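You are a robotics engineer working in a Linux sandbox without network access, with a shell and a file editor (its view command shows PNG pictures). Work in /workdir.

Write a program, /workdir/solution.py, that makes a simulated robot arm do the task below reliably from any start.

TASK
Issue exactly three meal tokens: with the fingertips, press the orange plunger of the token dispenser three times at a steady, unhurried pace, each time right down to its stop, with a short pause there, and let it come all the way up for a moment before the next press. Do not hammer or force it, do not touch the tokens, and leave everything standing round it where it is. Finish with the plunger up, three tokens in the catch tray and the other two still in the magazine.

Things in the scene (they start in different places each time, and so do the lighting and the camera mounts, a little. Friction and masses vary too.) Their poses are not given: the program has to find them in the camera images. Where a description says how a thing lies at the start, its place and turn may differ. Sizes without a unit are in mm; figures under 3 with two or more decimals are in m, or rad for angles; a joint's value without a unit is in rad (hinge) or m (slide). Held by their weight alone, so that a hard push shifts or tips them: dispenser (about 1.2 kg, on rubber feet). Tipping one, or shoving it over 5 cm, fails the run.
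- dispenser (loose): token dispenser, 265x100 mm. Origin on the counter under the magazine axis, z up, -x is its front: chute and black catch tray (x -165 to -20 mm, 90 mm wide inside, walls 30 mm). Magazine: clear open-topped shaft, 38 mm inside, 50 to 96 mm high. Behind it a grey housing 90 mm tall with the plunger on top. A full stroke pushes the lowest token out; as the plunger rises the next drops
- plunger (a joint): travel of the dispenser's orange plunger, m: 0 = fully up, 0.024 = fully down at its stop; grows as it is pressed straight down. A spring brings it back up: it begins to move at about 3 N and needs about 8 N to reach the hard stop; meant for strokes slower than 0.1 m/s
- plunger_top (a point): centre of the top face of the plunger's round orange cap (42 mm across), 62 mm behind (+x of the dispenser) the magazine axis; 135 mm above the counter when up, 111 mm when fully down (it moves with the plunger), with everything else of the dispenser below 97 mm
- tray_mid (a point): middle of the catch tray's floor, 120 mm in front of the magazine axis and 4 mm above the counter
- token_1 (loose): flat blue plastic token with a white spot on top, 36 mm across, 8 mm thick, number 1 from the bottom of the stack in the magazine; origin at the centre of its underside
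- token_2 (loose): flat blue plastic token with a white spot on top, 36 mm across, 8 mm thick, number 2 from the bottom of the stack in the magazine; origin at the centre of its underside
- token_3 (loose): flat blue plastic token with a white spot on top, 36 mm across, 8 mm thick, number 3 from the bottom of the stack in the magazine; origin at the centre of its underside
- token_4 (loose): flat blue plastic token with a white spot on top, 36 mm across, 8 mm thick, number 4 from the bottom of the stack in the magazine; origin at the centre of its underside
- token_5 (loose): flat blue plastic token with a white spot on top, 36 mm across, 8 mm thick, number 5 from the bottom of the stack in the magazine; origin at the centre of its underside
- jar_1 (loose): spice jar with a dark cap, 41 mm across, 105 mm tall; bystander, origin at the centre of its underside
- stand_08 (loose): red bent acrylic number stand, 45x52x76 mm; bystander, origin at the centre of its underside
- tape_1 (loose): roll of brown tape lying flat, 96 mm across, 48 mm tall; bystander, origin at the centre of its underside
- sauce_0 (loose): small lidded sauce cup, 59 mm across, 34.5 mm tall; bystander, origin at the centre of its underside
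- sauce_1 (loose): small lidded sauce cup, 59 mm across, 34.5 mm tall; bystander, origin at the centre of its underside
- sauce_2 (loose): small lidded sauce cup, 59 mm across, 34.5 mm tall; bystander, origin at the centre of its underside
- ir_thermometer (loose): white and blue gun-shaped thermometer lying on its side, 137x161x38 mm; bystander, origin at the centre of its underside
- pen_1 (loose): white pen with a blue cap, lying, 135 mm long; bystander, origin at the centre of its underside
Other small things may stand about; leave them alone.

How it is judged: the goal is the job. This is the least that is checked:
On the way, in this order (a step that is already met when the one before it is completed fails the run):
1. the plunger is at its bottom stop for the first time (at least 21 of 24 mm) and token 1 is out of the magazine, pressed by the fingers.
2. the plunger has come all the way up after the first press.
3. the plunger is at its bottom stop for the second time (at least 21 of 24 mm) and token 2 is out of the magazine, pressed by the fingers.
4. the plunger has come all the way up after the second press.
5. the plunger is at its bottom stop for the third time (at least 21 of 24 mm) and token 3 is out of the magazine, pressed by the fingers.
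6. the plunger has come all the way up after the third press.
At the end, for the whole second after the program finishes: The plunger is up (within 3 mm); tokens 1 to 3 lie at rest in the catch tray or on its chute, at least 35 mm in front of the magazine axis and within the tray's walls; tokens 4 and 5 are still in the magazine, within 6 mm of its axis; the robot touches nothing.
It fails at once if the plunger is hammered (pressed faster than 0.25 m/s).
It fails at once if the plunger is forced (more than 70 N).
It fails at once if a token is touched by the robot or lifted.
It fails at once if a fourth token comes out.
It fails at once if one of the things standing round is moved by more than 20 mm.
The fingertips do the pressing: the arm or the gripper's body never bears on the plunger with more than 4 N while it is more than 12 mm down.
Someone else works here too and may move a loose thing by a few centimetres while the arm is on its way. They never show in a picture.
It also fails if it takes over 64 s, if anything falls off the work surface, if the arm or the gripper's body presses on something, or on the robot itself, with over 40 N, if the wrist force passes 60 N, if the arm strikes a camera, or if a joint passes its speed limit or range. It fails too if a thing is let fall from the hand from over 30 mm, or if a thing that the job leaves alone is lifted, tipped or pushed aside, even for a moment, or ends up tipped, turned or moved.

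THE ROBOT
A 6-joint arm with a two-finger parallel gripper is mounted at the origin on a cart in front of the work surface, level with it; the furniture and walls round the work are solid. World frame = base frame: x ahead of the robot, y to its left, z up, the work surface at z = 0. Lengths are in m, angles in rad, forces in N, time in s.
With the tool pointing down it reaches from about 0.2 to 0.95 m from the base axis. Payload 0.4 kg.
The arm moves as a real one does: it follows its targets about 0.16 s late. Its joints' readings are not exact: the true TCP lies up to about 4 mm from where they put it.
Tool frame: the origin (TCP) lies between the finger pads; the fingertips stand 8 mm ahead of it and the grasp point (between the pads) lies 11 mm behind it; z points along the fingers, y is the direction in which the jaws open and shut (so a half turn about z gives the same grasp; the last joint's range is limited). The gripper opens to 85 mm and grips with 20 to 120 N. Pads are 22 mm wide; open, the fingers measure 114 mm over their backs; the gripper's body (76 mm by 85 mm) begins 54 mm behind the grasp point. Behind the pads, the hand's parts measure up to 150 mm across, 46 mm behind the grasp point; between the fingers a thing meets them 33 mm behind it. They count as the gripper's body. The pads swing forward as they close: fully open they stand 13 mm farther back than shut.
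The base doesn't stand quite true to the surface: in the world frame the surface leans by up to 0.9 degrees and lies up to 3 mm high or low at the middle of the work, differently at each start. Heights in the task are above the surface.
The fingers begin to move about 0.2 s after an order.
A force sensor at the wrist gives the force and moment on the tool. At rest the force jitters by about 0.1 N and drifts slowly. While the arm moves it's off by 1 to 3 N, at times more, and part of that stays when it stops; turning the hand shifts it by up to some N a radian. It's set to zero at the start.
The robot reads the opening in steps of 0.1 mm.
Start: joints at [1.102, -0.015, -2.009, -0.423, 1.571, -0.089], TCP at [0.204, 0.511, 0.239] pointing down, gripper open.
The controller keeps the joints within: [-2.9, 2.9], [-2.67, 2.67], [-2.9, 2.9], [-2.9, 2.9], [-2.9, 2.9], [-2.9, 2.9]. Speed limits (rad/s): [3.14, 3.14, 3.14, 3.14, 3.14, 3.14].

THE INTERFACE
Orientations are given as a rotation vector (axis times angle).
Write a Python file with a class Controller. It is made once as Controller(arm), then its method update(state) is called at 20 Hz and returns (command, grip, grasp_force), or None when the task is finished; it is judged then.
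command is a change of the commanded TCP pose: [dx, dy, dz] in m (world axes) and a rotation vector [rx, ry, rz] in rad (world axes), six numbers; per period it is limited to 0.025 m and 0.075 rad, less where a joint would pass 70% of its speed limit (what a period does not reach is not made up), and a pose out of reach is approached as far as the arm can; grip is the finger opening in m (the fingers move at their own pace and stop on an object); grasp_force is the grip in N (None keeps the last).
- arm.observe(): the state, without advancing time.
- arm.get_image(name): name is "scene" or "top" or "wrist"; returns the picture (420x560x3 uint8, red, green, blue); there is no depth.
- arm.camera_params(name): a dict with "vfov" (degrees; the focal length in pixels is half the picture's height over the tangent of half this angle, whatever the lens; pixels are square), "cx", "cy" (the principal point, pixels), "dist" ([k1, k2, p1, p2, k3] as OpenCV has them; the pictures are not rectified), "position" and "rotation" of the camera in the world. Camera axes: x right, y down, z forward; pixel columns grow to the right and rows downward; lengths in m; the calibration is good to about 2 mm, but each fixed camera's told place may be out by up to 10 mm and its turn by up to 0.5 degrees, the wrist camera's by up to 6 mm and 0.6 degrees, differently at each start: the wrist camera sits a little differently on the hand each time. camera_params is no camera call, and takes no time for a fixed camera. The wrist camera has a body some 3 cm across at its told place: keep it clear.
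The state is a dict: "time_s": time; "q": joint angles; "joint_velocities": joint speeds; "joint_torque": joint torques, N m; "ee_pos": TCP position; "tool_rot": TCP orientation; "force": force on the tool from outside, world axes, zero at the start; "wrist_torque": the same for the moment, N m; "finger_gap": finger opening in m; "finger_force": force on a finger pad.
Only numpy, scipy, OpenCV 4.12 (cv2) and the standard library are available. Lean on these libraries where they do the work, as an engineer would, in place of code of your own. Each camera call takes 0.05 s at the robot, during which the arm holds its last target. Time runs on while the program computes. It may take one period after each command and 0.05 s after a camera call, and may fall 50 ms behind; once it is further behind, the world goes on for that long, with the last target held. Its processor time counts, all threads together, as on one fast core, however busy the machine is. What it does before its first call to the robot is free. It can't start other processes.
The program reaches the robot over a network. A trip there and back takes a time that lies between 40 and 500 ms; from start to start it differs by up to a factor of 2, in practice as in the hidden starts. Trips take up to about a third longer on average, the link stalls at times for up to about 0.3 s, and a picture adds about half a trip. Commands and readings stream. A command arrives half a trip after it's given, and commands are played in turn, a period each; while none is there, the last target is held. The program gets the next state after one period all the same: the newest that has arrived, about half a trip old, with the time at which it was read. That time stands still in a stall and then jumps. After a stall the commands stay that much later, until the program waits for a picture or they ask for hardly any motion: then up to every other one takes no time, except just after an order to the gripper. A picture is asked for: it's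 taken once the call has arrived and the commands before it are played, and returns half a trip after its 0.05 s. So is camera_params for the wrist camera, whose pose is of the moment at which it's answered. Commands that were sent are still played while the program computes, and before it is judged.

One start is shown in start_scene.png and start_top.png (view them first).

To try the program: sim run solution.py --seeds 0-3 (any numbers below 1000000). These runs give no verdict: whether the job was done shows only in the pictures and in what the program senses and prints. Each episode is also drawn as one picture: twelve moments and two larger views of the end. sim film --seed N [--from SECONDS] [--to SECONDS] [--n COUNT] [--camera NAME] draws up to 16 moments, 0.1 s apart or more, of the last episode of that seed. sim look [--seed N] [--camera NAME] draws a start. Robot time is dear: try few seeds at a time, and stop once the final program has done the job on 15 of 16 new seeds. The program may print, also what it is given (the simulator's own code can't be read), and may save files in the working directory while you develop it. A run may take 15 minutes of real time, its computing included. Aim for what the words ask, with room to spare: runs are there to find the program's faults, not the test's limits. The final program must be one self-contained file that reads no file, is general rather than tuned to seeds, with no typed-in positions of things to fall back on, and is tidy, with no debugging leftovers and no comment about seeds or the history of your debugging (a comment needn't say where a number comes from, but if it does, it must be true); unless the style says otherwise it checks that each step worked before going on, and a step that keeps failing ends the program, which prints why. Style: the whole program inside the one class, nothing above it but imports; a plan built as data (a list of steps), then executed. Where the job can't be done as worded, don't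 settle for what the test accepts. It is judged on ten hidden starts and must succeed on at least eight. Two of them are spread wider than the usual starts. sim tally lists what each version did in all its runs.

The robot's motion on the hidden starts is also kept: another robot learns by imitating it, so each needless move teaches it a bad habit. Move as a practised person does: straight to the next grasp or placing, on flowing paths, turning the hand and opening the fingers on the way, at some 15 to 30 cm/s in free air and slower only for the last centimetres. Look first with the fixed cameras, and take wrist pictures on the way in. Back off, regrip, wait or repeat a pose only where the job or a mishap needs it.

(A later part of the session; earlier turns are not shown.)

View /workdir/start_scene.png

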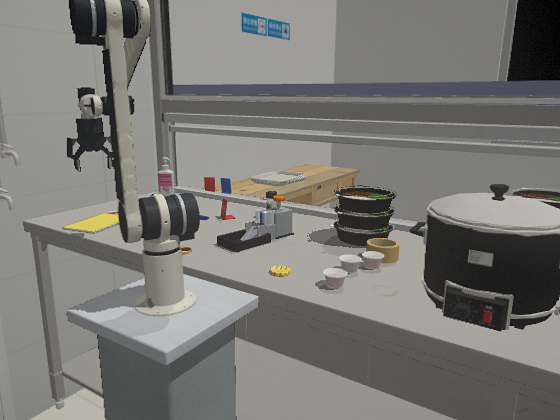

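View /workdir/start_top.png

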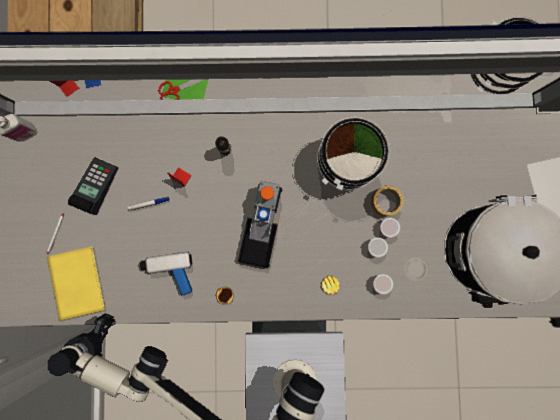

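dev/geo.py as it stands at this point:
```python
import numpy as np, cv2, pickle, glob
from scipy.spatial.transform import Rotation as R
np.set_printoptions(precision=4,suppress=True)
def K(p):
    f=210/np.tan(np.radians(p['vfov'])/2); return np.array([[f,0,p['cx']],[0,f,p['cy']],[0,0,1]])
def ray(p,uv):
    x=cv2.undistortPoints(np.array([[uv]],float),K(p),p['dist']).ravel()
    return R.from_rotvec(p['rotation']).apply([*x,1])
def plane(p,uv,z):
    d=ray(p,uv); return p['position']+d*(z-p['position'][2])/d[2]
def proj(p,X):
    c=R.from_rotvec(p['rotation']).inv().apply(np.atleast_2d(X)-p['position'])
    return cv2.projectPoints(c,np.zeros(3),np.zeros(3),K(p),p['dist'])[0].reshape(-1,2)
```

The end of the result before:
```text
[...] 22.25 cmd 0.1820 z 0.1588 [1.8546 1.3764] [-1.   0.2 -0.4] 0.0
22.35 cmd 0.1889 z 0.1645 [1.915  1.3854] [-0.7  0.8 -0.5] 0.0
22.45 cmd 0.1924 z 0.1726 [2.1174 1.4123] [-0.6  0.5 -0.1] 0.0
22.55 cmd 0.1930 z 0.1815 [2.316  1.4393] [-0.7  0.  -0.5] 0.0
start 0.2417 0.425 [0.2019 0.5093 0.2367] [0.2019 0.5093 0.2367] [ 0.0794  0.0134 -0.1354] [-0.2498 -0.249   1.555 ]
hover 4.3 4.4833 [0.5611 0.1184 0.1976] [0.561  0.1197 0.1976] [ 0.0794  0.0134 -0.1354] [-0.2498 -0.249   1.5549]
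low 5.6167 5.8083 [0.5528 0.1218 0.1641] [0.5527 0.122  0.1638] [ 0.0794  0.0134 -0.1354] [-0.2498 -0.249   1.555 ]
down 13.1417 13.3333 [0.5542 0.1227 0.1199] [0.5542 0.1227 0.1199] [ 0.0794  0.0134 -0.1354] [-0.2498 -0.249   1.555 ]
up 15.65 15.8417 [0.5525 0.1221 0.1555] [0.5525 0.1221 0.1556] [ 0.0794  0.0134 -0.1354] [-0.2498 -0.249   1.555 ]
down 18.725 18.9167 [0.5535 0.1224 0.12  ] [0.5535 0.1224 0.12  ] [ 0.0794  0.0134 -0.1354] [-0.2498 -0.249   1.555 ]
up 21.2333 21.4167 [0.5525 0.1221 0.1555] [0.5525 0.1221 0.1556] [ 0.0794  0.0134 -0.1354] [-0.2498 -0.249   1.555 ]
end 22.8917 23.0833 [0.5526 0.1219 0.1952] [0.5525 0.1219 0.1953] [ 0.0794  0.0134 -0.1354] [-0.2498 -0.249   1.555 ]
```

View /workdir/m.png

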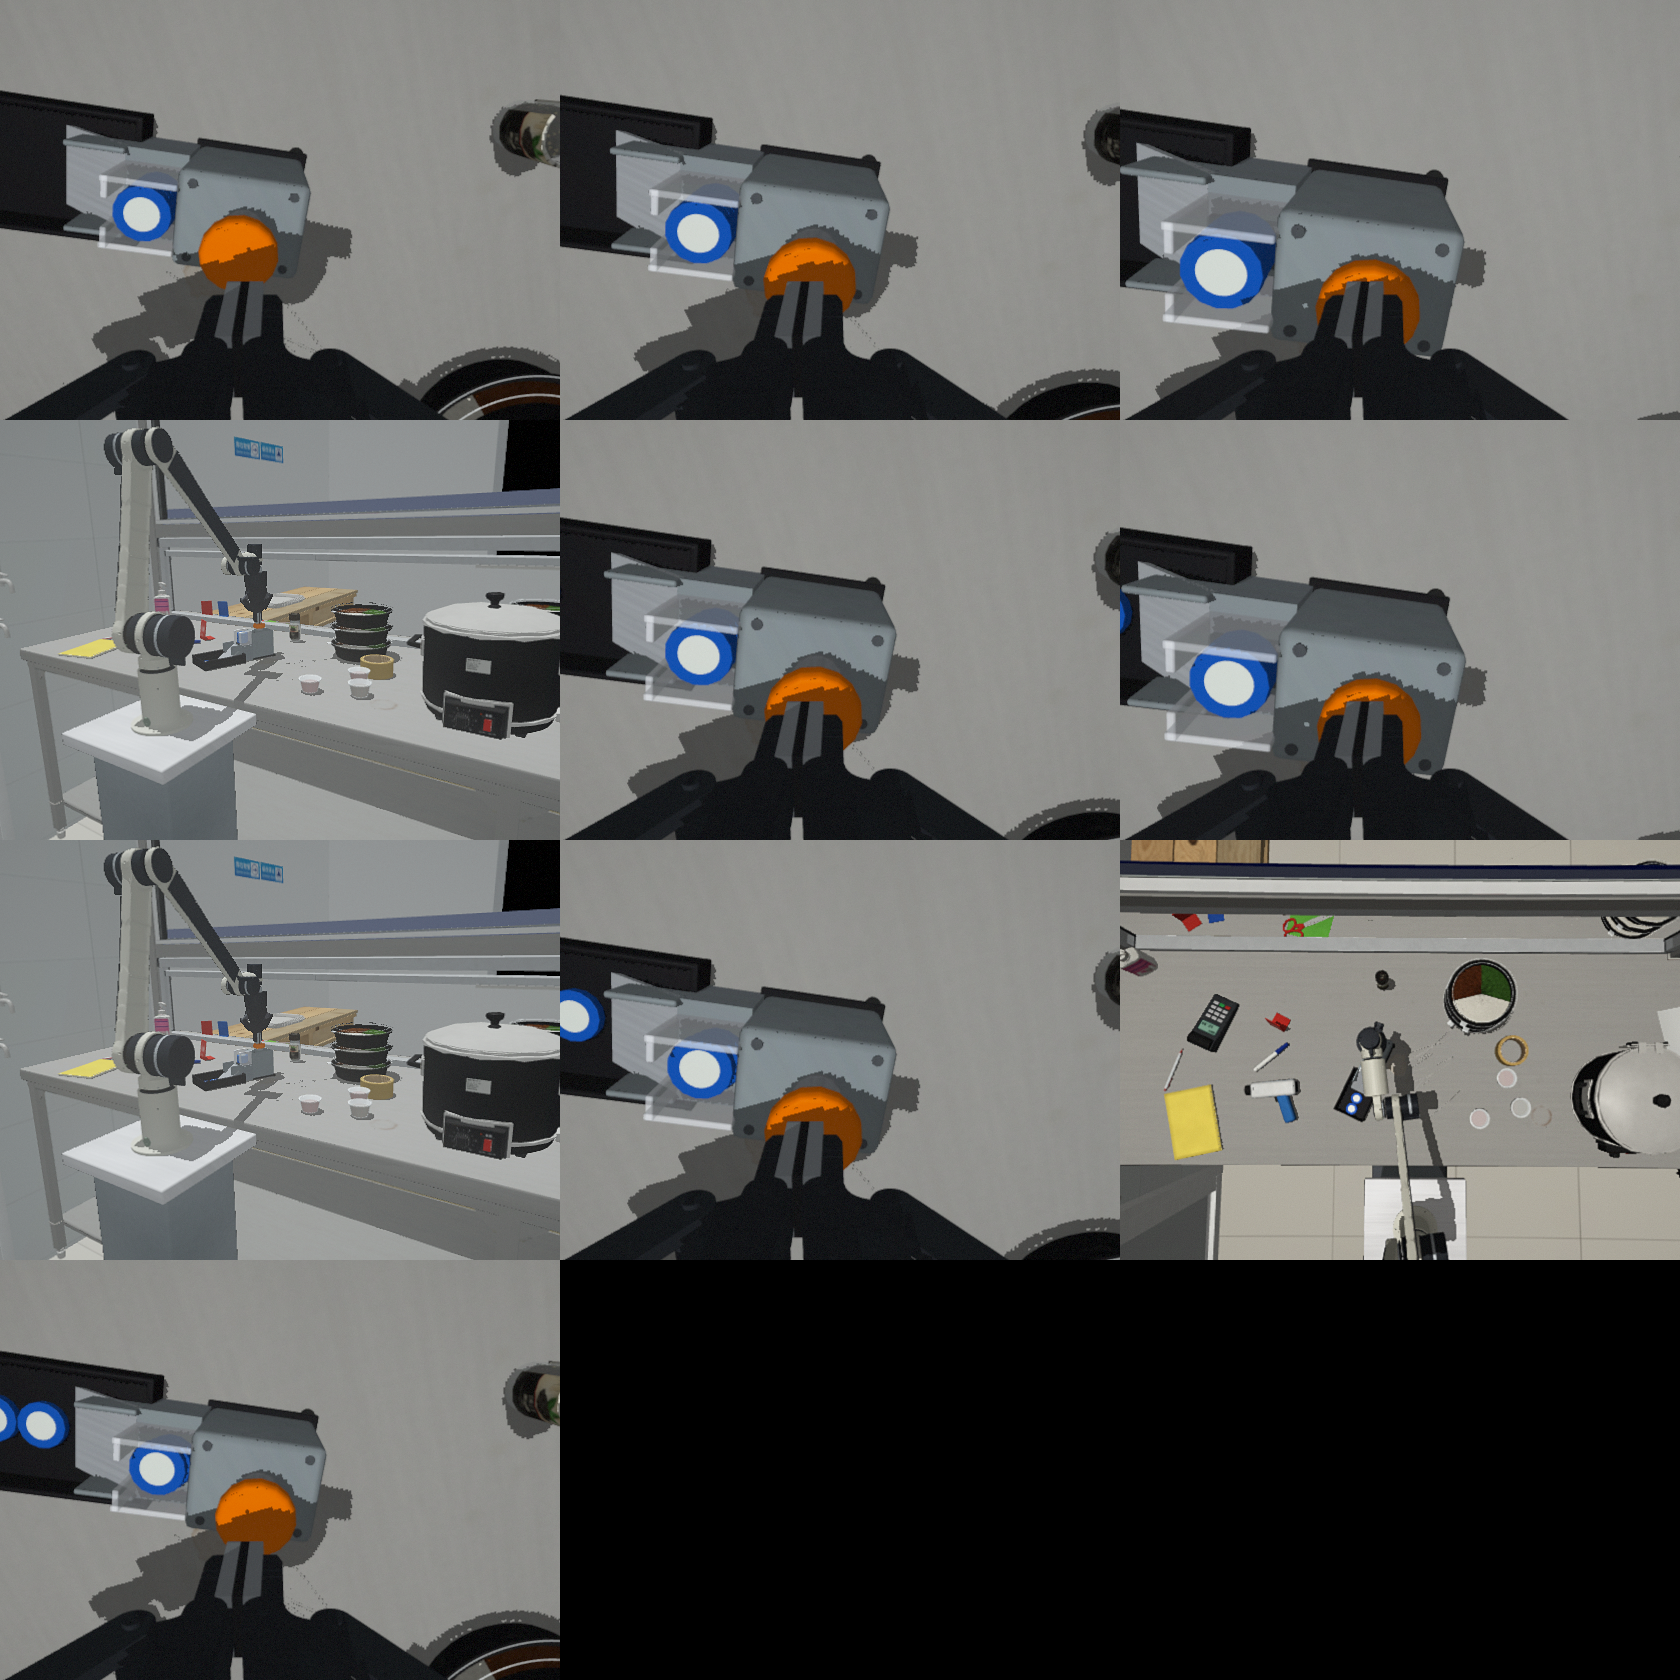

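```bash
cd /workdir; cat > solution.py <<'E'
import cv2
import numpy as np
from scipy.interpolate import CubicHermiteSpline
from scipy.optimize import least_squares
from scipy.spatial.transform import Rotation


class Controller:
    """Issues three meal tokens by pressing the dispenser's plunger with the shut fingertips.

    The top camera finds the dispenser and the wrist camera aims at the plunger's cap. Each stroke
    is felt with the force sensor, and each token is confirmed by the stack sinking in the magazine.

    A step of the plan is a generator. It yields one command per period and returns None when it
    has worked, or else the reason why not. Units are m, rad, N and s.
    """

    PERIOD = 0.05
    ATTEMPTS = 3
    TOKENS_WANTED = 3

    # The dispenser
    CAP_HEIGHT = 0.135
    CAP_RADIUS = 0.021
    CAP_THICKNESS = 0.009
    CAP_TO_MAGAZINE = 0.062
    CAP_TO_TRAY = 0.165
    CAP_ABOVE_STACK = 0.045
    TOKEN_RADIUS = 0.018
    TOKEN_THICKNESS = 0.008
    SPOT_RADIUS = 0.011
    STROKE = 0.024
    SPRING_START, SPRING_END = 3.0, 8.0

    # The arm
    FINGERTIP = 0.008       # ahead of the TCP
    GIVE_UP = 0.00048       # per newton on the fingertips, the arm flexes this far up ...
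    GIVE_OUT = 0.00045      # ... and this far away from its base
    MAX_WRIST_TURN = 2.4    # of the hand from the direction in which the arm reaches

    # Motion; a gap is the height of the fingertips above the cap
    TRAVEL_SPEED = 0.27
    TRAVEL_RAMP = 0.7
    STROKE_SPEED = 0.035
    STROKE_ACCEL = 0.2
    LOOK_GAP = 0.085
    LOOK_SHORT = 0.03       # looking from short of the cap keeps it clear of the fingers in the picture
    SLOW_GAP = 0.012
    REST_GAP = 0.008
    BOTTOM_PAUSE = 0.25
    TOP_PAUSE = 0.2

    # Forces on the fingertips
    TOUCH_FORCE = 2.0
    STOP_FORCE = 10.5       # more than the spring alone can give
    HOLD_FORCE = 13.0
    JAM_FORCE = 25.0

    def __init__(self, arm):
        self.arm = arm
        self.state = arm.observe()
        self.target = np.array(self.state["ee_pos"])
        self.target_rot = Rotation.from_rotvec(self.state["tool_rot"])
        self.climb_rate = 0.0       # commanded vertical speed
        self.wrist_mount = self.read_wrist_mount()
        self.cap = None             # centre of the cap's top face, plunger up
        self.heading = None         # direction from the magazine to the cap
        self.spot_radius = None     # of the white spot, as measured on the full stack
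        self.issued = 0
        self.last_view = None
        self.plan = self.make_plan()
        self.commands = self.execute()

    def update(self, state):
        self.state = state
        command = next(self.commands, None)
        return None if command is None else (command, 0.0, None)

    # ------------------------------------------------------------------ plan

    def make_plan(self):
        plan = [("locate",), ("approach",), ("aim",)]
        for count in range(1, self.TOKENS_WANTED + 1):
            gap = self.REST_GAP if count < self.TOKENS_WANTED else self.LOOK_GAP
            plan += [("press", count), ("release", gap), ("check_stack", count)]
        return plan + [("check_tray",)]

    def execute(self):
        for name, *arguments in self.plan:
            for attempt in range(1, self.ATTEMPTS + 1):
                fault = yield from getattr(self, name)(*arguments)
                if fault is None:
                    break
                print(f"{name}, attempt {attempt}: {fault}")
            else:
                print(f"Stopped with {self.issued} token(s) issued: '{name}' keeps failing: {fault}")
                return
        print(f"Done: {self.issued} tokens issued.")

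    # ------------------------------------------------------------------ steps

    def locate(self):
        """Find the dispenser in the top camera's picture."""
        found = self.find_dispenser(self.take_view("top"), self.CAP_HEIGHT - self.CAP_ABOVE_STACK)
        if found is None:
            yield from self.pause(0.3)
            return "the top camera shows no orange cap beside a token"
        (self.cap, _), (spot, _) = found
        self.heading = self.direction(self.cap - spot)

    def approach(self):
        """Carry the hand over the dispenser, turned so that the wrist camera sees it from the side."""
        reach = self.direction(self.cap)
        turn = np.clip(self.wrap(self.heading + np.pi / 2 - reach), -self.MAX_WRIST_TURN, self.MAX_WRIST_TURN)
        rotation = Rotation.from_euler("xz", [np.pi, reach + turn])
        yield from self.travel(self.look_point(self.LOOK_GAP), rotation)

    def aim(self):
        """Fix the cap's place with the wrist camera, and note how the full stack looks."""
        view = self.take_view("wrist")
        self.target = np.array(self.state["ee_pos"])
        found = self.find_dispenser(view, self.CAP_HEIGHT - self.CAP_ABOVE_STACK)
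        if found is None:
            yield from self.travel(self.target + [0, 0, 0.04], self.target_rot)
            return "the wrist camera shows no orange cap beside a token"
        (cap, cap_radius), (spot, spot_radius) = found
        self.cap = self.along_sight(view, cap, self.CAP_RADIUS / cap_radius)
        eye = view["position"][2]
        scale = (eye - self.cap[2] + self.CAP_ABOVE_STACK) / (eye - spot[2])
        self.spot_radius = spot_radius * scale
        self.heading = self.direction(self.cap - self.along_sight(view, spot, scale))
        self.stack_top = self.cap[2] - self.CAP_ABOVE_STACK

    def press(self, count):
        """Press the plunger to its stop and pause there; after a mishap, back off and aim afresh."""
        above = self.over_cap(self.SLOW_GAP)
        if np.linalg.norm(above - self.target) > self.SLOW_GAP:
            yield from self.glide(above, -self.STROKE_SPEED)
        fault = yield from self.stroke_down()
        if fault is None:
            return None
        yield from self.release(self.LOOK_GAP)
        self.survey()
        return None if self.issued >= count else fault

    def release(self, gap):
        """Let the plunger rise under the fingertips and lift them the given gap above it."""
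        rest = self.over_cap(self.REST_GAP)[2]
        leaving = gap > self.REST_GAP
        while self.target[2] < rest - 1e-4:
            yield self.stroke_toward(rest + gap if leaving else rest)
        if leaving:
            yield from self.glide(self.look_point(gap), 0.0)
        yield from self.pause(self.TOP_PAUSE)

    def check_stack(self, count):
        """The stack sinks by a token only if one came out and the plunger has come back up."""
        if not self.survey():
            yield from self.release(self.LOOK_GAP)
            return "the wrist camera shows no orange cap beside a token"
        if self.issued != count:
            yield from self.pause(0.5)
            return f"the stack has sunk by {self.issued} token(s), not by {count}"

    def check_tray(self):
        """Count the tokens in the catch tray by the area that they cover."""
        middle = self.cap - self.CAP_TO_TRAY * self.unit(self.heading)
        middle[2] = self.cap[2] - self.CAP_HEIGHT + 0.012
        pixel = 0.001
        blue = self.blueness(self.overhead(self.last_view, middle, 0.075, pixel)) > 0.5
        covered = np.zeros(blue.shape, np.uint8)
        outlines, _ = cv2.findContours(blue.astype(np.uint8), cv2.RETR_EXTERNAL, cv2.CHAIN_APPROX_NONE)
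        cv2.drawContours(covered, outlines, -1, 1, cv2.FILLED)
        tokens = covered.sum() * pixel ** 2 / (np.pi * self.TOKEN_RADIUS ** 2)
        self.tray_tokens = tokens
        if tokens < self.TOKENS_WANTED - 0.8:
            yield from self.pause(0.3)
            self.take_view("wrist")
            return f"only {tokens:.1f} tokens' worth shows in the tray"

    # ------------------------------------------------------------------ strokes

    def stroke_down(self):
        """One stroke by feel, ending in a pause at the stop. Returns None or what went wrong.

        The target never leads the last height at which the fingertips were free by more than a
        stroke and the arm's give, so that late readings cannot make it force the plunger.
        """
        expected = self.over_cap(0.0)[2]
        free_at, extra, waited, held_since = expected, 0.0, 0.0, None
        idle_forces = []
        for _ in range(round(8.0 / self.PERIOD)):
            height, force, now = self.state["ee_pos"][2], self.state["force"][2], self.state["time_s"]
            if len(idle_forces) < 5:
                idle_forces.append(force)
            load = force - np.median(idle_forces)
            if load < self.TOUCH_FORCE:
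                free_at = height
            elif load > self.SPRING_START + 1.0:
                self.cap[2] = free_at - self.FINGERTIP
            travel = free_at - height
            if free_at < expected - 0.014:
                return "the fingertips did not meet the cap"
            if load > self.STOP_FORCE and travel > self.STROKE - 0.003:
                held_since = now if held_since is None else held_since
                if now - held_since >= self.BOTTOM_PAUSE:
                    return None
            elif load > self.JAM_FORCE:
                return f"blocked after {1000 * travel:.0f} mm"
            elif waited > 0.7:
                extra = min(extra + 0.0002, 0.008)
            bottom = free_at - self.STROKE - self.GIVE_UP * self.HOLD_FORCE - extra
            if load < self.TOUCH_FORCE:
                bottom = max(bottom, expected - 0.022)
            elif self.target[2] < bottom + 0.0005:
                waited += self.PERIOD
            yield self.stroke_toward(bottom)
        return "the stop was not felt"

    def stroke_toward(self, height):
        """One period's move along the plunger's axis, leaning against the arm's outward flex."""
        left = height - self.target[2]
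        wanted = np.sign(left) * min(self.STROKE_SPEED, np.sqrt(self.STROKE_ACCEL * abs(left)),
                                     abs(left) / self.PERIOD)
        change = self.STROKE_ACCEL * self.PERIOD
        rate = np.clip(wanted, self.climb_rate - change, self.climb_rate + change)
        z = self.target[2] + rate * self.PERIOD
        loads = np.array([0.0, self.SPRING_START, self.SPRING_END, self.HOLD_FORCE])
        depths = np.array([0.0, 0.0, self.STROKE, self.STROKE]) + self.GIVE_UP * loads
        load = np.interp(self.over_cap(0.0)[2] - z, depths, loads)
        line = self.cap - self.GIVE_OUT * load * self.unit(self.direction(self.cap))
        sideways = np.clip(line[:2] - self.target[:2], -0.0015, 0.0015)
        return self.command(np.append(self.target[:2] + sideways, z))

    # ------------------------------------------------------------------ free motion

    def over_cap(self, gap):
        return self.cap + [0.0, 0.0, self.FINGERTIP + gap]

    def look_point(self, gap):
        return self.over_cap(gap) - self.LOOK_SHORT * self.unit(self.heading)

    def command(self, position, rotation=None):
        """The command that takes the target to a pose."""
        rotation = self.target_rot if rotation is None else rotation
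        command = np.append(position - self.target, (rotation * self.target_rot.inv()).as_rotvec())
        self.target, self.target_rot = position, rotation
        self.climb_rate = command[2] / self.PERIOD
        return command

    def pause(self, seconds):
        for _ in range(round(seconds / self.PERIOD)):
            yield self.command(self.target)

    def travel(self, position, rotation):
        """A straight move from rest to rest, turning the hand on the way."""
        start, start_rot = self.target, self.target_rot
        turn = (rotation * start_rot.inv()).as_rotvec()
        cruise = max(np.linalg.norm(position - start) / self.TRAVEL_SPEED, np.linalg.norm(turn), self.PERIOD)
        ramp = np.hanning(round(self.TRAVEL_RAMP / self.PERIOD) + 2)[1:-1]
        speeds = np.convolve(np.ones(int(np.ceil(cruise / self.PERIOD))), ramp)
        for share in np.cumsum(speeds) / speeds.sum():
            yield self.command(start + share * (position - start), Rotation.from_rotvec(share * turn) * start_rot)

    def glide(self, position, end_climb_rate):
        """A short curve that joins on to a stroke without stopping."""
        periods = int(np.ceil((0.45 + np.linalg.norm(position - self.target) / 0.2) / self.PERIOD))
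        times = self.PERIOD * np.arange(periods + 1)
        path = CubicHermiteSpline(times[[0, -1]], [self.target, position],
                                  [[0, 0, self.climb_rate], [0, 0, end_climb_rate]])
        for point in path(times[1:]):
            yield self.command(point)

    # ------------------------------------------------------------------ cameras

    def read_wrist_mount(self):
        """The wrist camera's lens and its pose on the hand, read once while the arm stands still."""
        params = self.arm.camera_params("wrist")
        to_tool = self.target_rot.inv()
        return dict(params, position=to_tool.apply(params["position"] - self.target),
                    rotation=to_tool * Rotation.from_rotvec(params["rotation"]))

    def take_view(self, name):
        """A picture with the lens and the pose of the camera that took it."""
        image = self.arm.get_image(name)
        self.state = self.arm.observe()
        if name == "wrist":
            params, tool = self.wrist_mount, Rotation.from_rotvec(self.state["tool_rot"])
            position, rotation = self.state["ee_pos"] + tool.apply(params["position"]), tool * params["rotation"]
        else:
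            params = self.arm.camera_params(name)
            position, rotation = np.array(params["position"]), Rotation.from_rotvec(params["rotation"])
        focal = image.shape[0] / 2 / np.tan(np.radians(params["vfov"]) / 2)
        matrix = np.array([[focal, 0, params["cx"]], [0, focal, params["cy"]], [0, 0, 1]])
        self.last_view = dict(image=image, matrix=matrix, dist=np.array(params["dist"]),
                              position=position, rotation=rotation)
        return self.last_view

    def survey(self):
        """Count the tokens gone from the stack, and follow the dispenser if it has been moved."""
        view = self.take_view("wrist")
        found = self.find_dispenser(view, self.stack_top - (self.issued + 0.5) * self.TOKEN_THICKNESS)
        if found is None:
            return False
        (cap, cap_radius), (spot, spot_radius) = found
        cap = self.along_sight(view, cap, self.CAP_RADIUS / cap_radius)
        spot = self.along_sight(view, spot, self.spot_radius / spot_radius)
        self.sunk, self.seen_cap = self.stack_top - spot[2], cap
        self.issued = max(0, round((self.stack_top - spot[2]) / self.TOKEN_THICKNESS))
        if np.linalg.norm(cap[:2] - self.cap[:2]) > 0.006:
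            self.cap[:2] = cap[:2]
            self.heading = self.direction(cap - spot)
        return True

    def find_dispenser(self, view, stack_height):
        """The cap and the top token's white spot, each as (centre, radius) in its level plane, or None."""
        hsv = cv2.cvtColor(view["image"], cv2.COLOR_RGB2HSV)
        orange = cv2.inRange(hsv, (6, 150, 55), (21, 255, 255))
        outlines, _ = cv2.findContours(orange, cv2.RETR_EXTERNAL, cv2.CHAIN_APPROX_NONE)
        best, best_score = None, 0.5
        for outline in outlines:
            cap = self.fit_cap(view, outline)
            if cap is not None:
                score, guess = self.find_token(view, np.append(cap[0][:2], stack_height))
                if score > best_score:
                    best, best_score = (cap, guess), score
        spot = None if best is None else self.fit_spot(view, best[1])
        return None if spot is None else (best[0], spot)

    def fit_cap(self, view, outline):
        """Fit a short upright cylinder to an orange outline; None if it is not of the cap's size."""
        if len(outline) < 24:
            return None
        hull = cv2.convexHull(outline)
        pixels = outline[:, 0].astype(float)
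        # Only the convex part of the outline is the cap's own edge: the fingers may hide the rest.
        pixels = pixels[[cv2.pointPolygonTest(hull, tuple(p), True) < 1.0 for p in pixels]]
        points = self.on_plane(view, pixels, self.CAP_HEIGHT)[:, :2]
        centre, radius = cv2.minEnclosingCircle((1000 * points).astype(np.float32))
        if not 0.7 < radius / 1000 / self.CAP_RADIUS < 1.35:
            return None
        eye, depth = view["position"][:2], view["position"][2] - self.CAP_HEIGHT
        shrink = depth / (depth + self.CAP_THICKNESS)
        pixel = depth / view["matrix"][0, 0]

        def misfit(circle):
            upper = np.linalg.norm(points - circle[:2], axis=1) - circle[2]
            lower = np.linalg.norm(points - eye - shrink * (circle[:2] - eye), axis=1) - shrink * circle[2]
            return np.minimum(upper, lower) / pixel + 0.5

        fit = least_squares(misfit, np.append(centre, radius) / 1000, loss="cauchy", x_scale=pixel)
        if not 0.8 < fit.x[2] / self.CAP_RADIUS < 1.25 or np.median(np.abs(fit.fun)) > 1.0:
            return None
        return np.append(fit.x[:2], self.CAP_HEIGHT), fit.x[2]

    def find_token(self, view, under_cap):
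        """The best match of a blue ring at the magazine's distance from the cap: (score, centre)."""
        pixel, slack = 0.001, 0.012
        ring_radii = pixel * self.radii(round(self.TOKEN_RADIUS / pixel))
        ring = (ring_radii > self.SPOT_RADIUS) & (ring_radii < self.TOKEN_RADIUS)
        spot = ring_radii < self.SPOT_RADIUS
        picture = self.overhead(view, under_cap, self.CAP_TO_MAGAZINE + slack + self.TOKEN_RADIUS, pixel)
        scores = cv2.filter2D(np.clip(1.5 * self.blueness(picture), 0, 1), -1, ring / ring.sum() - spot / spot.sum())
        half = len(scores) // 2
        scores[np.abs(pixel * self.radii(half) - self.CAP_TO_MAGAZINE) > slack] = 0
        _, score, _, (column, row) = cv2.minMaxLoc(scores)
        return score, under_cap + pixel * np.array([column - half, row - half, 0])

    def fit_spot(self, view, guess):
        """Fit a circle to the edge between a token's white spot and its blue rim; None if there is none."""
        pixel = 0.0002
        blue = self.blueness(self.overhead(view, guess, self.TOKEN_RADIUS, pixel)) > 0.5
        outlines, _ = cv2.findContours(blue.astype(np.uint8), cv2.RETR_LIST, cv2.CHAIN_APPROX_NONE)
        if not outlines:
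            return None
        points = pixel * (np.vstack(outlines)[:, 0] - len(blue) // 2)
        points = points[np.abs(np.linalg.norm(points, axis=1) - self.SPOT_RADIUS) < 0.003]
        if len(points) < 100:
            return None
        fit = least_squares(lambda circle: (np.linalg.norm(points - circle[:2], axis=1) - circle[2]) / pixel,
                            [0.0, 0.0, self.SPOT_RADIUS], loss="cauchy", x_scale=pixel)
        return guess + [fit.x[0], fit.x[1], 0.0], fit.x[2]

    # ------------------------------------------------------------------ geometry and colour

    @staticmethod
    def overhead(view, centre, half_width, pixel):
        """The level square round a point, redrawn to scale: columns along x, rows along y."""
        half = round(half_width / pixel)
        x, y, z = (view["position"] - centre) / pixel
        to_square = np.array([[-z, 0, half + x], [0, -z, half + y], [0, 0, 1]])
        maps = cv2.initUndistortRectifyMap(view["matrix"], view["dist"], view["rotation"].as_matrix(),
                                           to_square, (2 * half + 1, 2 * half + 1), cv2.CV_32FC1)
        return cv2.remap(view["image"], *maps, cv2.INTER_LINEAR)

    @staticmethod
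    def on_plane(view, pixels, height):
        """Where the sight lines through some pixels meet a level plane."""
        flat = cv2.undistortPoints(pixels[:, None], view["matrix"], view["dist"])[:, 0]
        rays = view["rotation"].apply(np.column_stack([flat, np.ones(len(flat))]))
        return view["position"] + rays * (height - view["position"][2]) / rays[:, 2:]

    @staticmethod
    def along_sight(view, point, scale):
        """A point moved along its sight line to a multiple of its distance from the camera."""
        return view["position"] + scale * (point - view["position"])

    @staticmethod
    def blueness(picture):
        """About 0.9 on a token's rim and 0 on white, grey and black, in light or shade."""
        red, _, blue = cv2.split(picture.astype(np.float32))
        return np.clip((blue - red) / np.maximum(blue, 40.0), 0.0, 1.0)

    @staticmethod
    def radii(half):
        """Each pixel's distance from the middle of a square."""
        return np.hypot(*np.mgrid[-half:half + 1, -half:half + 1])

    @staticmethod
    def direction(vector):
        return np.arctan2(vector[1], vector[0])

    @staticmethod
    def unit(angle):
        return np.array([np.cos(angle), np.sin(angle), 0.0])

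    @staticmethod
    def wrap(angle):
        return (angle + np.pi) % (2 * np.pi) - np.pi
E
cat > dev/off.py <<'E'
import sys,time; sys.path.insert(0,'/workdir')
from geo import *
from solution import Controller as C
log,pics=pickle.load(open('p2.pkl','rb'))
c=C.__new__(C)
for t,n,im,p,a,b in pics:
    v=dict(image=im,matrix=K(p),dist=p['dist'],position=p['position'],rotation=R.from_rotvec(p['rotation']))
    t0=time.time(); f=c.find_dispenser(v,.085); dt=time.time()-t0
    if f is None: print(t,n,None); continue
    (cap,r),(s,sr)=f
    print(t,n,'%.3f'%dt,cap,'%.5f'%r,c.along_sight(v,cap,.021/r),'%.5f'%sr,c.along_sight(v,s,.011/sr))
E
cd dev; python3 off.py
```

```text
start wrist None
start top 0.059 [0.559 0.116 0.135] 0.02053 [0.5614 0.1176 0.1053] 0.01254 [0.4971 0.1317 0.249 ]
hover wrist 0.041 [0.5505 0.111  0.135 ] 0.02038 [0.5491 0.1085 0.129 ] 0.01182 [0.4965 0.1387 0.1022]
low wrist 0.039 [0.5503 0.1116 0.135 ] 0.02029 [0.549  0.1088 0.1293] 0.01175 [0.4957 0.1388 0.0987]
down wrist 0.048 [0.5573 0.1237 0.135 ] 0.01726 [0.551  0.1084 0.1087] 0.01192 [0.4957 0.1393 0.0982]
down scene None
up wrist 0.039 [0.5516 0.1101 0.135 ] 0.02066 [0.5511 0.1087 0.1324] 0.01144 [0.4964 0.1387 0.0929]
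down wrist 0.045 [0.5571 0.1234 0.135 ] 0.01746 [0.5512 0.1089 0.1104] 0.01137 [0.4954 0.1394 0.0906]
down scene None
up wrist 0.038 [0.5517 0.1101 0.135 ] 0.02066 [0.5511 0.1087 0.1324] 0.01103 [0.4949 0.1396 0.0857]
up top None
end wrist 0.036 [0.5504 0.1095 0.135 ] 0.02061 [0.5497 0.1079 0.1313] 0.01120 [0.4938 0.1394 0.0893]
```

```bash
cd /workdir/dev; cat > ov.py <<'E'
import sys,time; sys.path.insert(0,'/workdir')
from geo import *
from solution import Controller as C
log,pics=pickle.load(open('p2.pkl','rb'))
c=C.__new__(C); out=[]
for i in (2,3,4,6):
    t,n,im,p,a,b=pics[i]
    v=dict(image=im,matrix=K(p),dist=p['dist'],position=p['position'],rotation=R.from_rotvec(p['rotation']))
    (cap,r),(s,sr)=c.find_dispenser(v,.085)
    T=R.from_rotvec(b['tool_rot'])
    big=cv2.resize(im[190:370,160:340],None,fx=4,fy=4,interpolation=cv2.INTER_CUBIC)
    def d(X,col):
        for u in proj(p,X): cv2.circle(big,tuple(((u+.5-[160,190])*4).astype(int)),2,col,-1)
    an=np.linspace(0,6.28,60)
    d(cap+r*np.c_[np.cos(an),np.sin(an),0*an],(0,255,0))
    d(b['ee_pos']+T.apply([[x,0,z] for x in (-.011,0,.011) for z in (.008,)]+[[.011,0,z] for z in np.linspace(-.03,.008,8)]),(255,0,255))
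    out.append(big)
cv2.imwrite('../m.png',np.vstack([np.hstack(out[:2]),np.hstack(out[2:])])[...,::-1])
E
python3 ov.py
```

View /workdir/m.png

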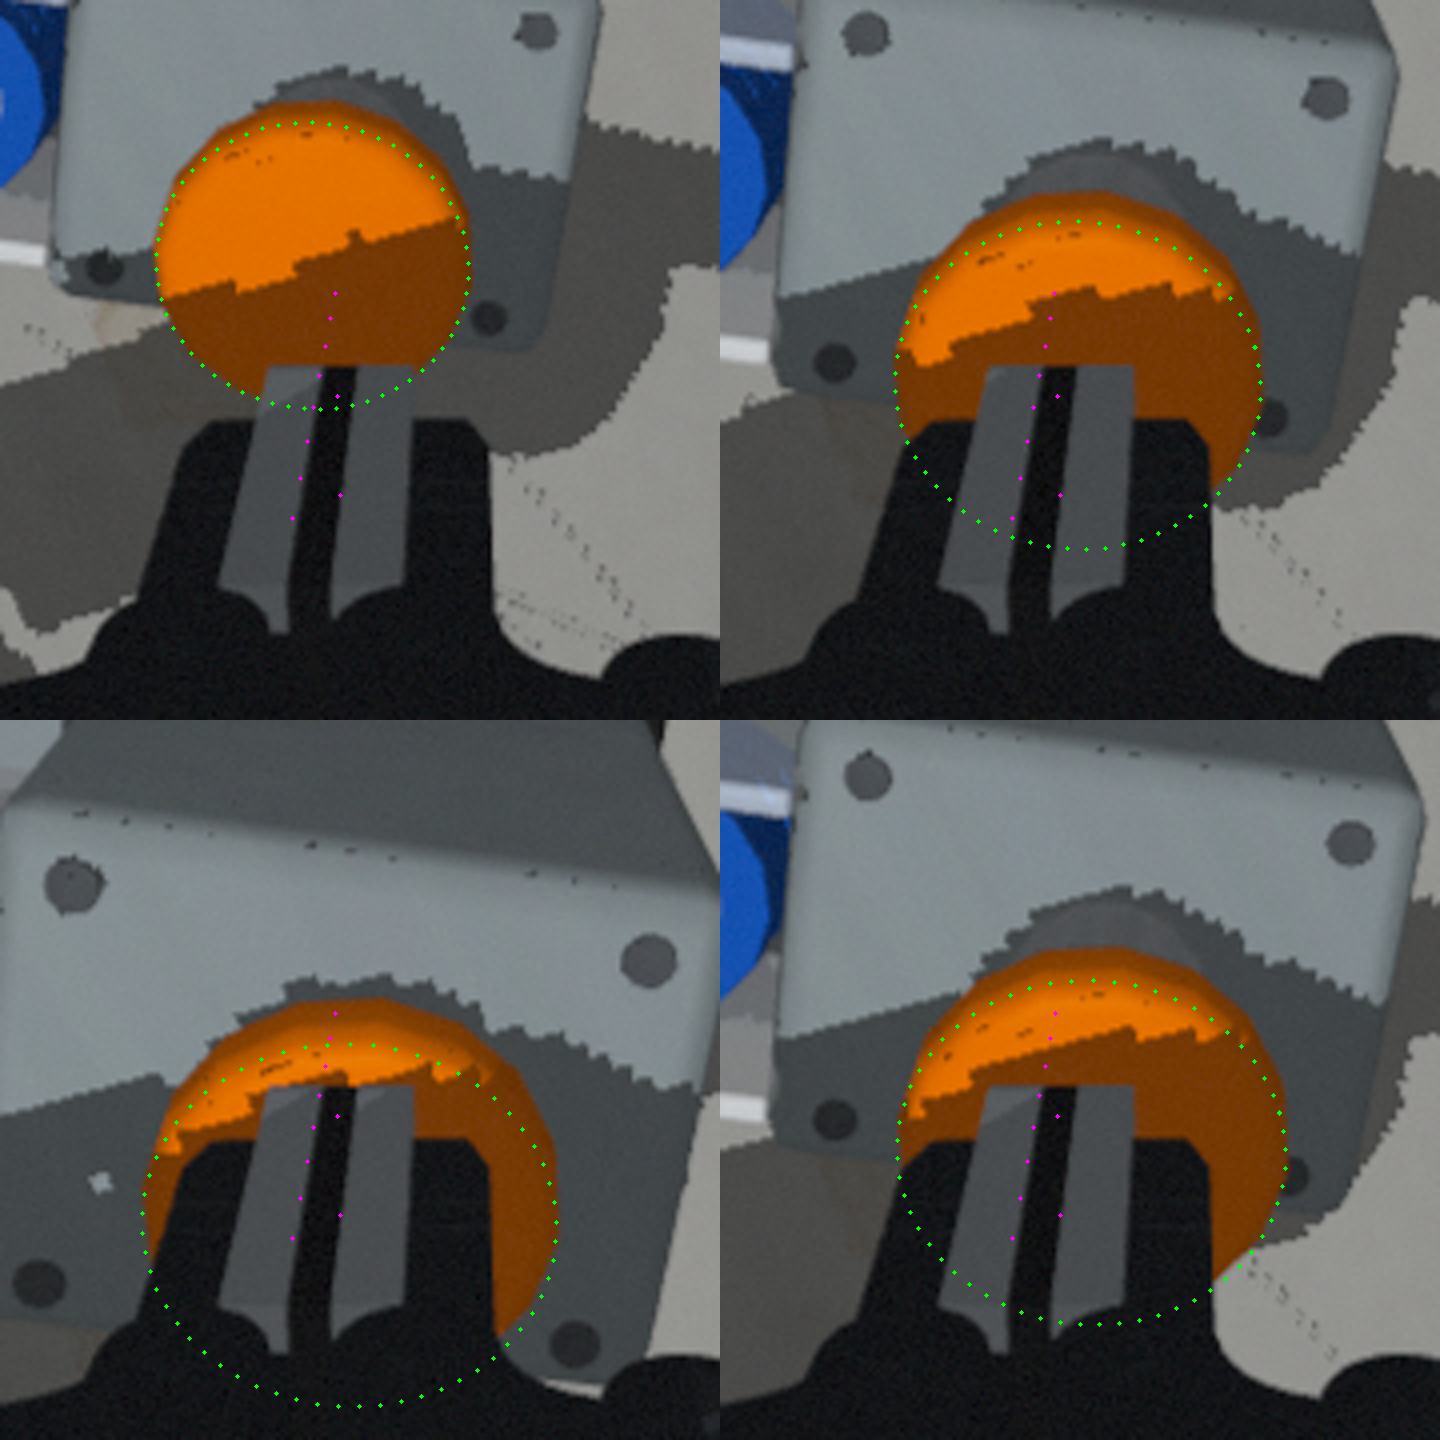

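```bash
cd /workdir; sed -i 's/SPOT_RADIUS = 0.011/SPOT_RADIUS = 0.012/' solution.py
cat > dev/tail.py <<'E'


import pickle as _pk, time as _tm
_Base = Controller
class Controller(_Base):
    def __init__(s, arm):
        s.log=[]; s.views=[]; s.ev=[]
        super().__init__(arm)
    def take_view(s, name):
        t=s.state['time_s']; v=super().take_view(name); s.views.append((name,dict(v),s.state,t)); return v
    def aim(s):
        c=s.cap.copy(); h=s.heading; r=yield from super().aim()
        print('top',c.round(3),'hd %.0f'%np.degrees(h),'wrist-top',((s.cap-c)*1000).round(1),'hd %.0f'%np.degrees(s.heading),'t %.2f'%s.state['time_s']); return r
    def stroke_down(s):
        i=len(s.log); z=s.cap[2]; r=yield from super().stroke_down()
        F=np.array([l[0]['force'] for l in s.log[i:]]); F=F-np.median(F[:5],0); st=s.state
        print(' press: touch-exp %.1f travel %.1f Fend'%(1000*(s.cap[2]-z),1000*(s.cap[2]+.008-st['ee_pos'][2])),F[-1].round(1),'Fmax %.1f latmax %.1f t %.2f'%(F[:,2].max(),np.hypot(*F.T[:2]).max(),st['time_s']),r); return r
    def survey(s):
        c=s.cap.copy(); r=super().survey()
        print('  survey',r,s.issued,'sunk %.1f'%(1000*getattr(s,'sunk',0)),((getattr(s,'seen_cap',c)-c)*1000).round(1)); return r
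    def update(s, st):
        s.log.append((st,s.target.copy()))
        c=super().update(st)
        if c is None:
            fn='/workdir/dev/ep_%d.pkl'%(_tm.time_ns()//1000%10**10)
            print('tray %.2f'%getattr(s,'tray_tokens',-1),'q6 %.2f'%st['q'][5],fn); _pk.dump((s.log,s.views),open(fn,'wb'))
        return c
E
cat solution.py dev/tail.py > dbg.py; sim run dbg.py --seeds 0-3 | tee dev/r1.txt
```

```text
seed 0: ran (20.32 s)
  peaks (forces smoothed over 0.04 s; joint_speed as a share of its limit): {'wrist_N': 17.67, 'joint_speed': 0.17}
  printed:
    top [0.559 0.116 0.135] hd -26 wrist-top [-8.8 -8.7 -8. ] hd -23 t 3.32
     press: touch-exp 10.7 travel 26.0 Fend [-1.8 -0.4 15.8] Fmax 15.8 latmax 5.9 t 6.97 None
      survey True 1 sunk 4.9 [-1.7  1.6 -6. ]
     press: touch-exp -0.4 travel 25.6 Fend [-2.   0.8 16.8] Fmax 16.8 latmax 6.7 t 11.65 None
      survey True 2 sunk 13.2 [-1.9  1.7 -5.6]
     press: touch-exp -0.4 travel 25.2 Fend [-1.2  0.  16.3] Fmax 16.3 latmax 6.6 t 16.23 None
      survey True 3 sunk 24.6 [-2.4  1.4 -9.7]
    Done: 3 tokens issued.
    tray 3.55 q6 -0.98 /workdir/dev/ep_7941051357.pkl
seed 1: ran (21.67 s)
  peaks (forces smoothed over 0.04 s; joint_speed as a share of its limit): {'wrist_N': 15.73, 'joint_speed': 0.28}
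  printed:
    top [0.663 0.122 0.135] hd 23 wrist-top [  7.1 -21.1 -17.2] hd 25 t 3.75
     press: touch-exp 13.4 travel 24.7 Fend [-2.5 -0.3 14.6] Fmax 14.6 latmax 5.2 t 7.15 None
      survey True 0 sunk 3.7 [-2.7 -0.  -6.7]
    check_stack, attempt 1: the stack has sunk by 0 token(s), not by 1
      survey True 1 sunk 4.3 [-3.3  0.7 -7.6]
     press: touch-exp 1.4 travel 26.1 Fend [ 0.1 -0.1 14.2] Fmax 14.2 latmax 7.4 t 12.93 None
      survey True 2 sunk 12.0 [-3.   0.9 -8.3]
     press: touch-exp -1.1 travel 24.9 Fend [-0.5 -0.2 14.4] Fmax 14.4 latmax 4.5 t 17.52 None
      survey True 3 sunk 23.3 [ -3.7   1.6 -11.3]
    Done: 3 tokens issued.
    tray 3.40 q6 -1.91 /workdir/dev/ep_7944501676.pkl
seed 2: ran (21.41 s, 0.06 s of it while the program computed)
  peaks (forces smoothed over 0.04 s; joint_speed as a share of its limit): {'wrist_N': 18.61, 'joint_speed': 0.18}
  printed:
    top [0.575 0.019 0.135] hd -22 wrist-top [-10.1 -13.  -16.1] hd -21 t 3.79
     press: touch-exp 15.0 travel 26.3 Fend [-3.6 -0.2 16. ] Fmax 16.0 latmax 5.5 t 7.54 None
      survey True 1 sunk 5.8 [-2.9  2.8 -9.5]
     press: touch-exp -0.4 travel 25.9 Fend [-1.7  0.8 16.3] Fmax 16.3 latmax 6.2 t 12.41 None
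      survey True 2 sunk 13.9 [-3.1  2.9 -9.5]
     press: touch-exp -0.3 travel 25.5 Fend [-1.1  0.4 15.9] Fmax 15.9 latmax 6.2 t 17.17 None
      survey True 3 sunk 24.5 [ -2.5   2.5 -12.9]
    Done: 3 tokens issued.
    tray 3.35 q6 -1.25 /workdir/dev/ep_7944853527.pkl
seed 3: ran (20.88 s, 0.07 s of it while the program computed)
  peaks (forces smoothed over 0.04 s; joint_speed as a share of its limit): {'wrist_N': 18.18, 'joint_speed': 0.25}
  printed:
    top [0.552 0.136 0.135] hd 4 wrist-top [ -0.1   3.3 -12.9] hd 6 t 3.39
     press: touch-exp 10.0 travel 25.4 Fend [-1.  -0.5 16.3] Fmax 16.3 latmax 7.0 t 7.04 None
      survey True 1 sunk 5.4 [-2.3  1.1 -4.7]
     press: touch-exp 1.0 travel 26.3 Fend [-0.9 -0.3 16.4] Fmax 16.4 latmax 6.4 t 12.03 None
      survey True 2 sunk 13.9 [-2.3  0.9 -5.8]
     press: touch-exp -1.4 travel 24.9 Fend [-0.4 -0.4 17. ] Fmax 17.0 latmax 7.0 t 16.67 None
      survey True 3 sunk 24.4 [-2.7  0.9 -8.8]
    Done: 3 tokens issued.
    tray 3.20 q6 -1.48 /workdir/dev/ep_7940488167.pkl
seed 0 drawn, picture: /workdir/pics/film_6_0.png
seed 1 drawn, picture: /workdir/pics/film_6_1.png
seed 2 drawn, picture: /workdir/pics/film_6_2.png
seed 3 drawn, picture: /workdir/pics/film_6_3.png
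4 run
```

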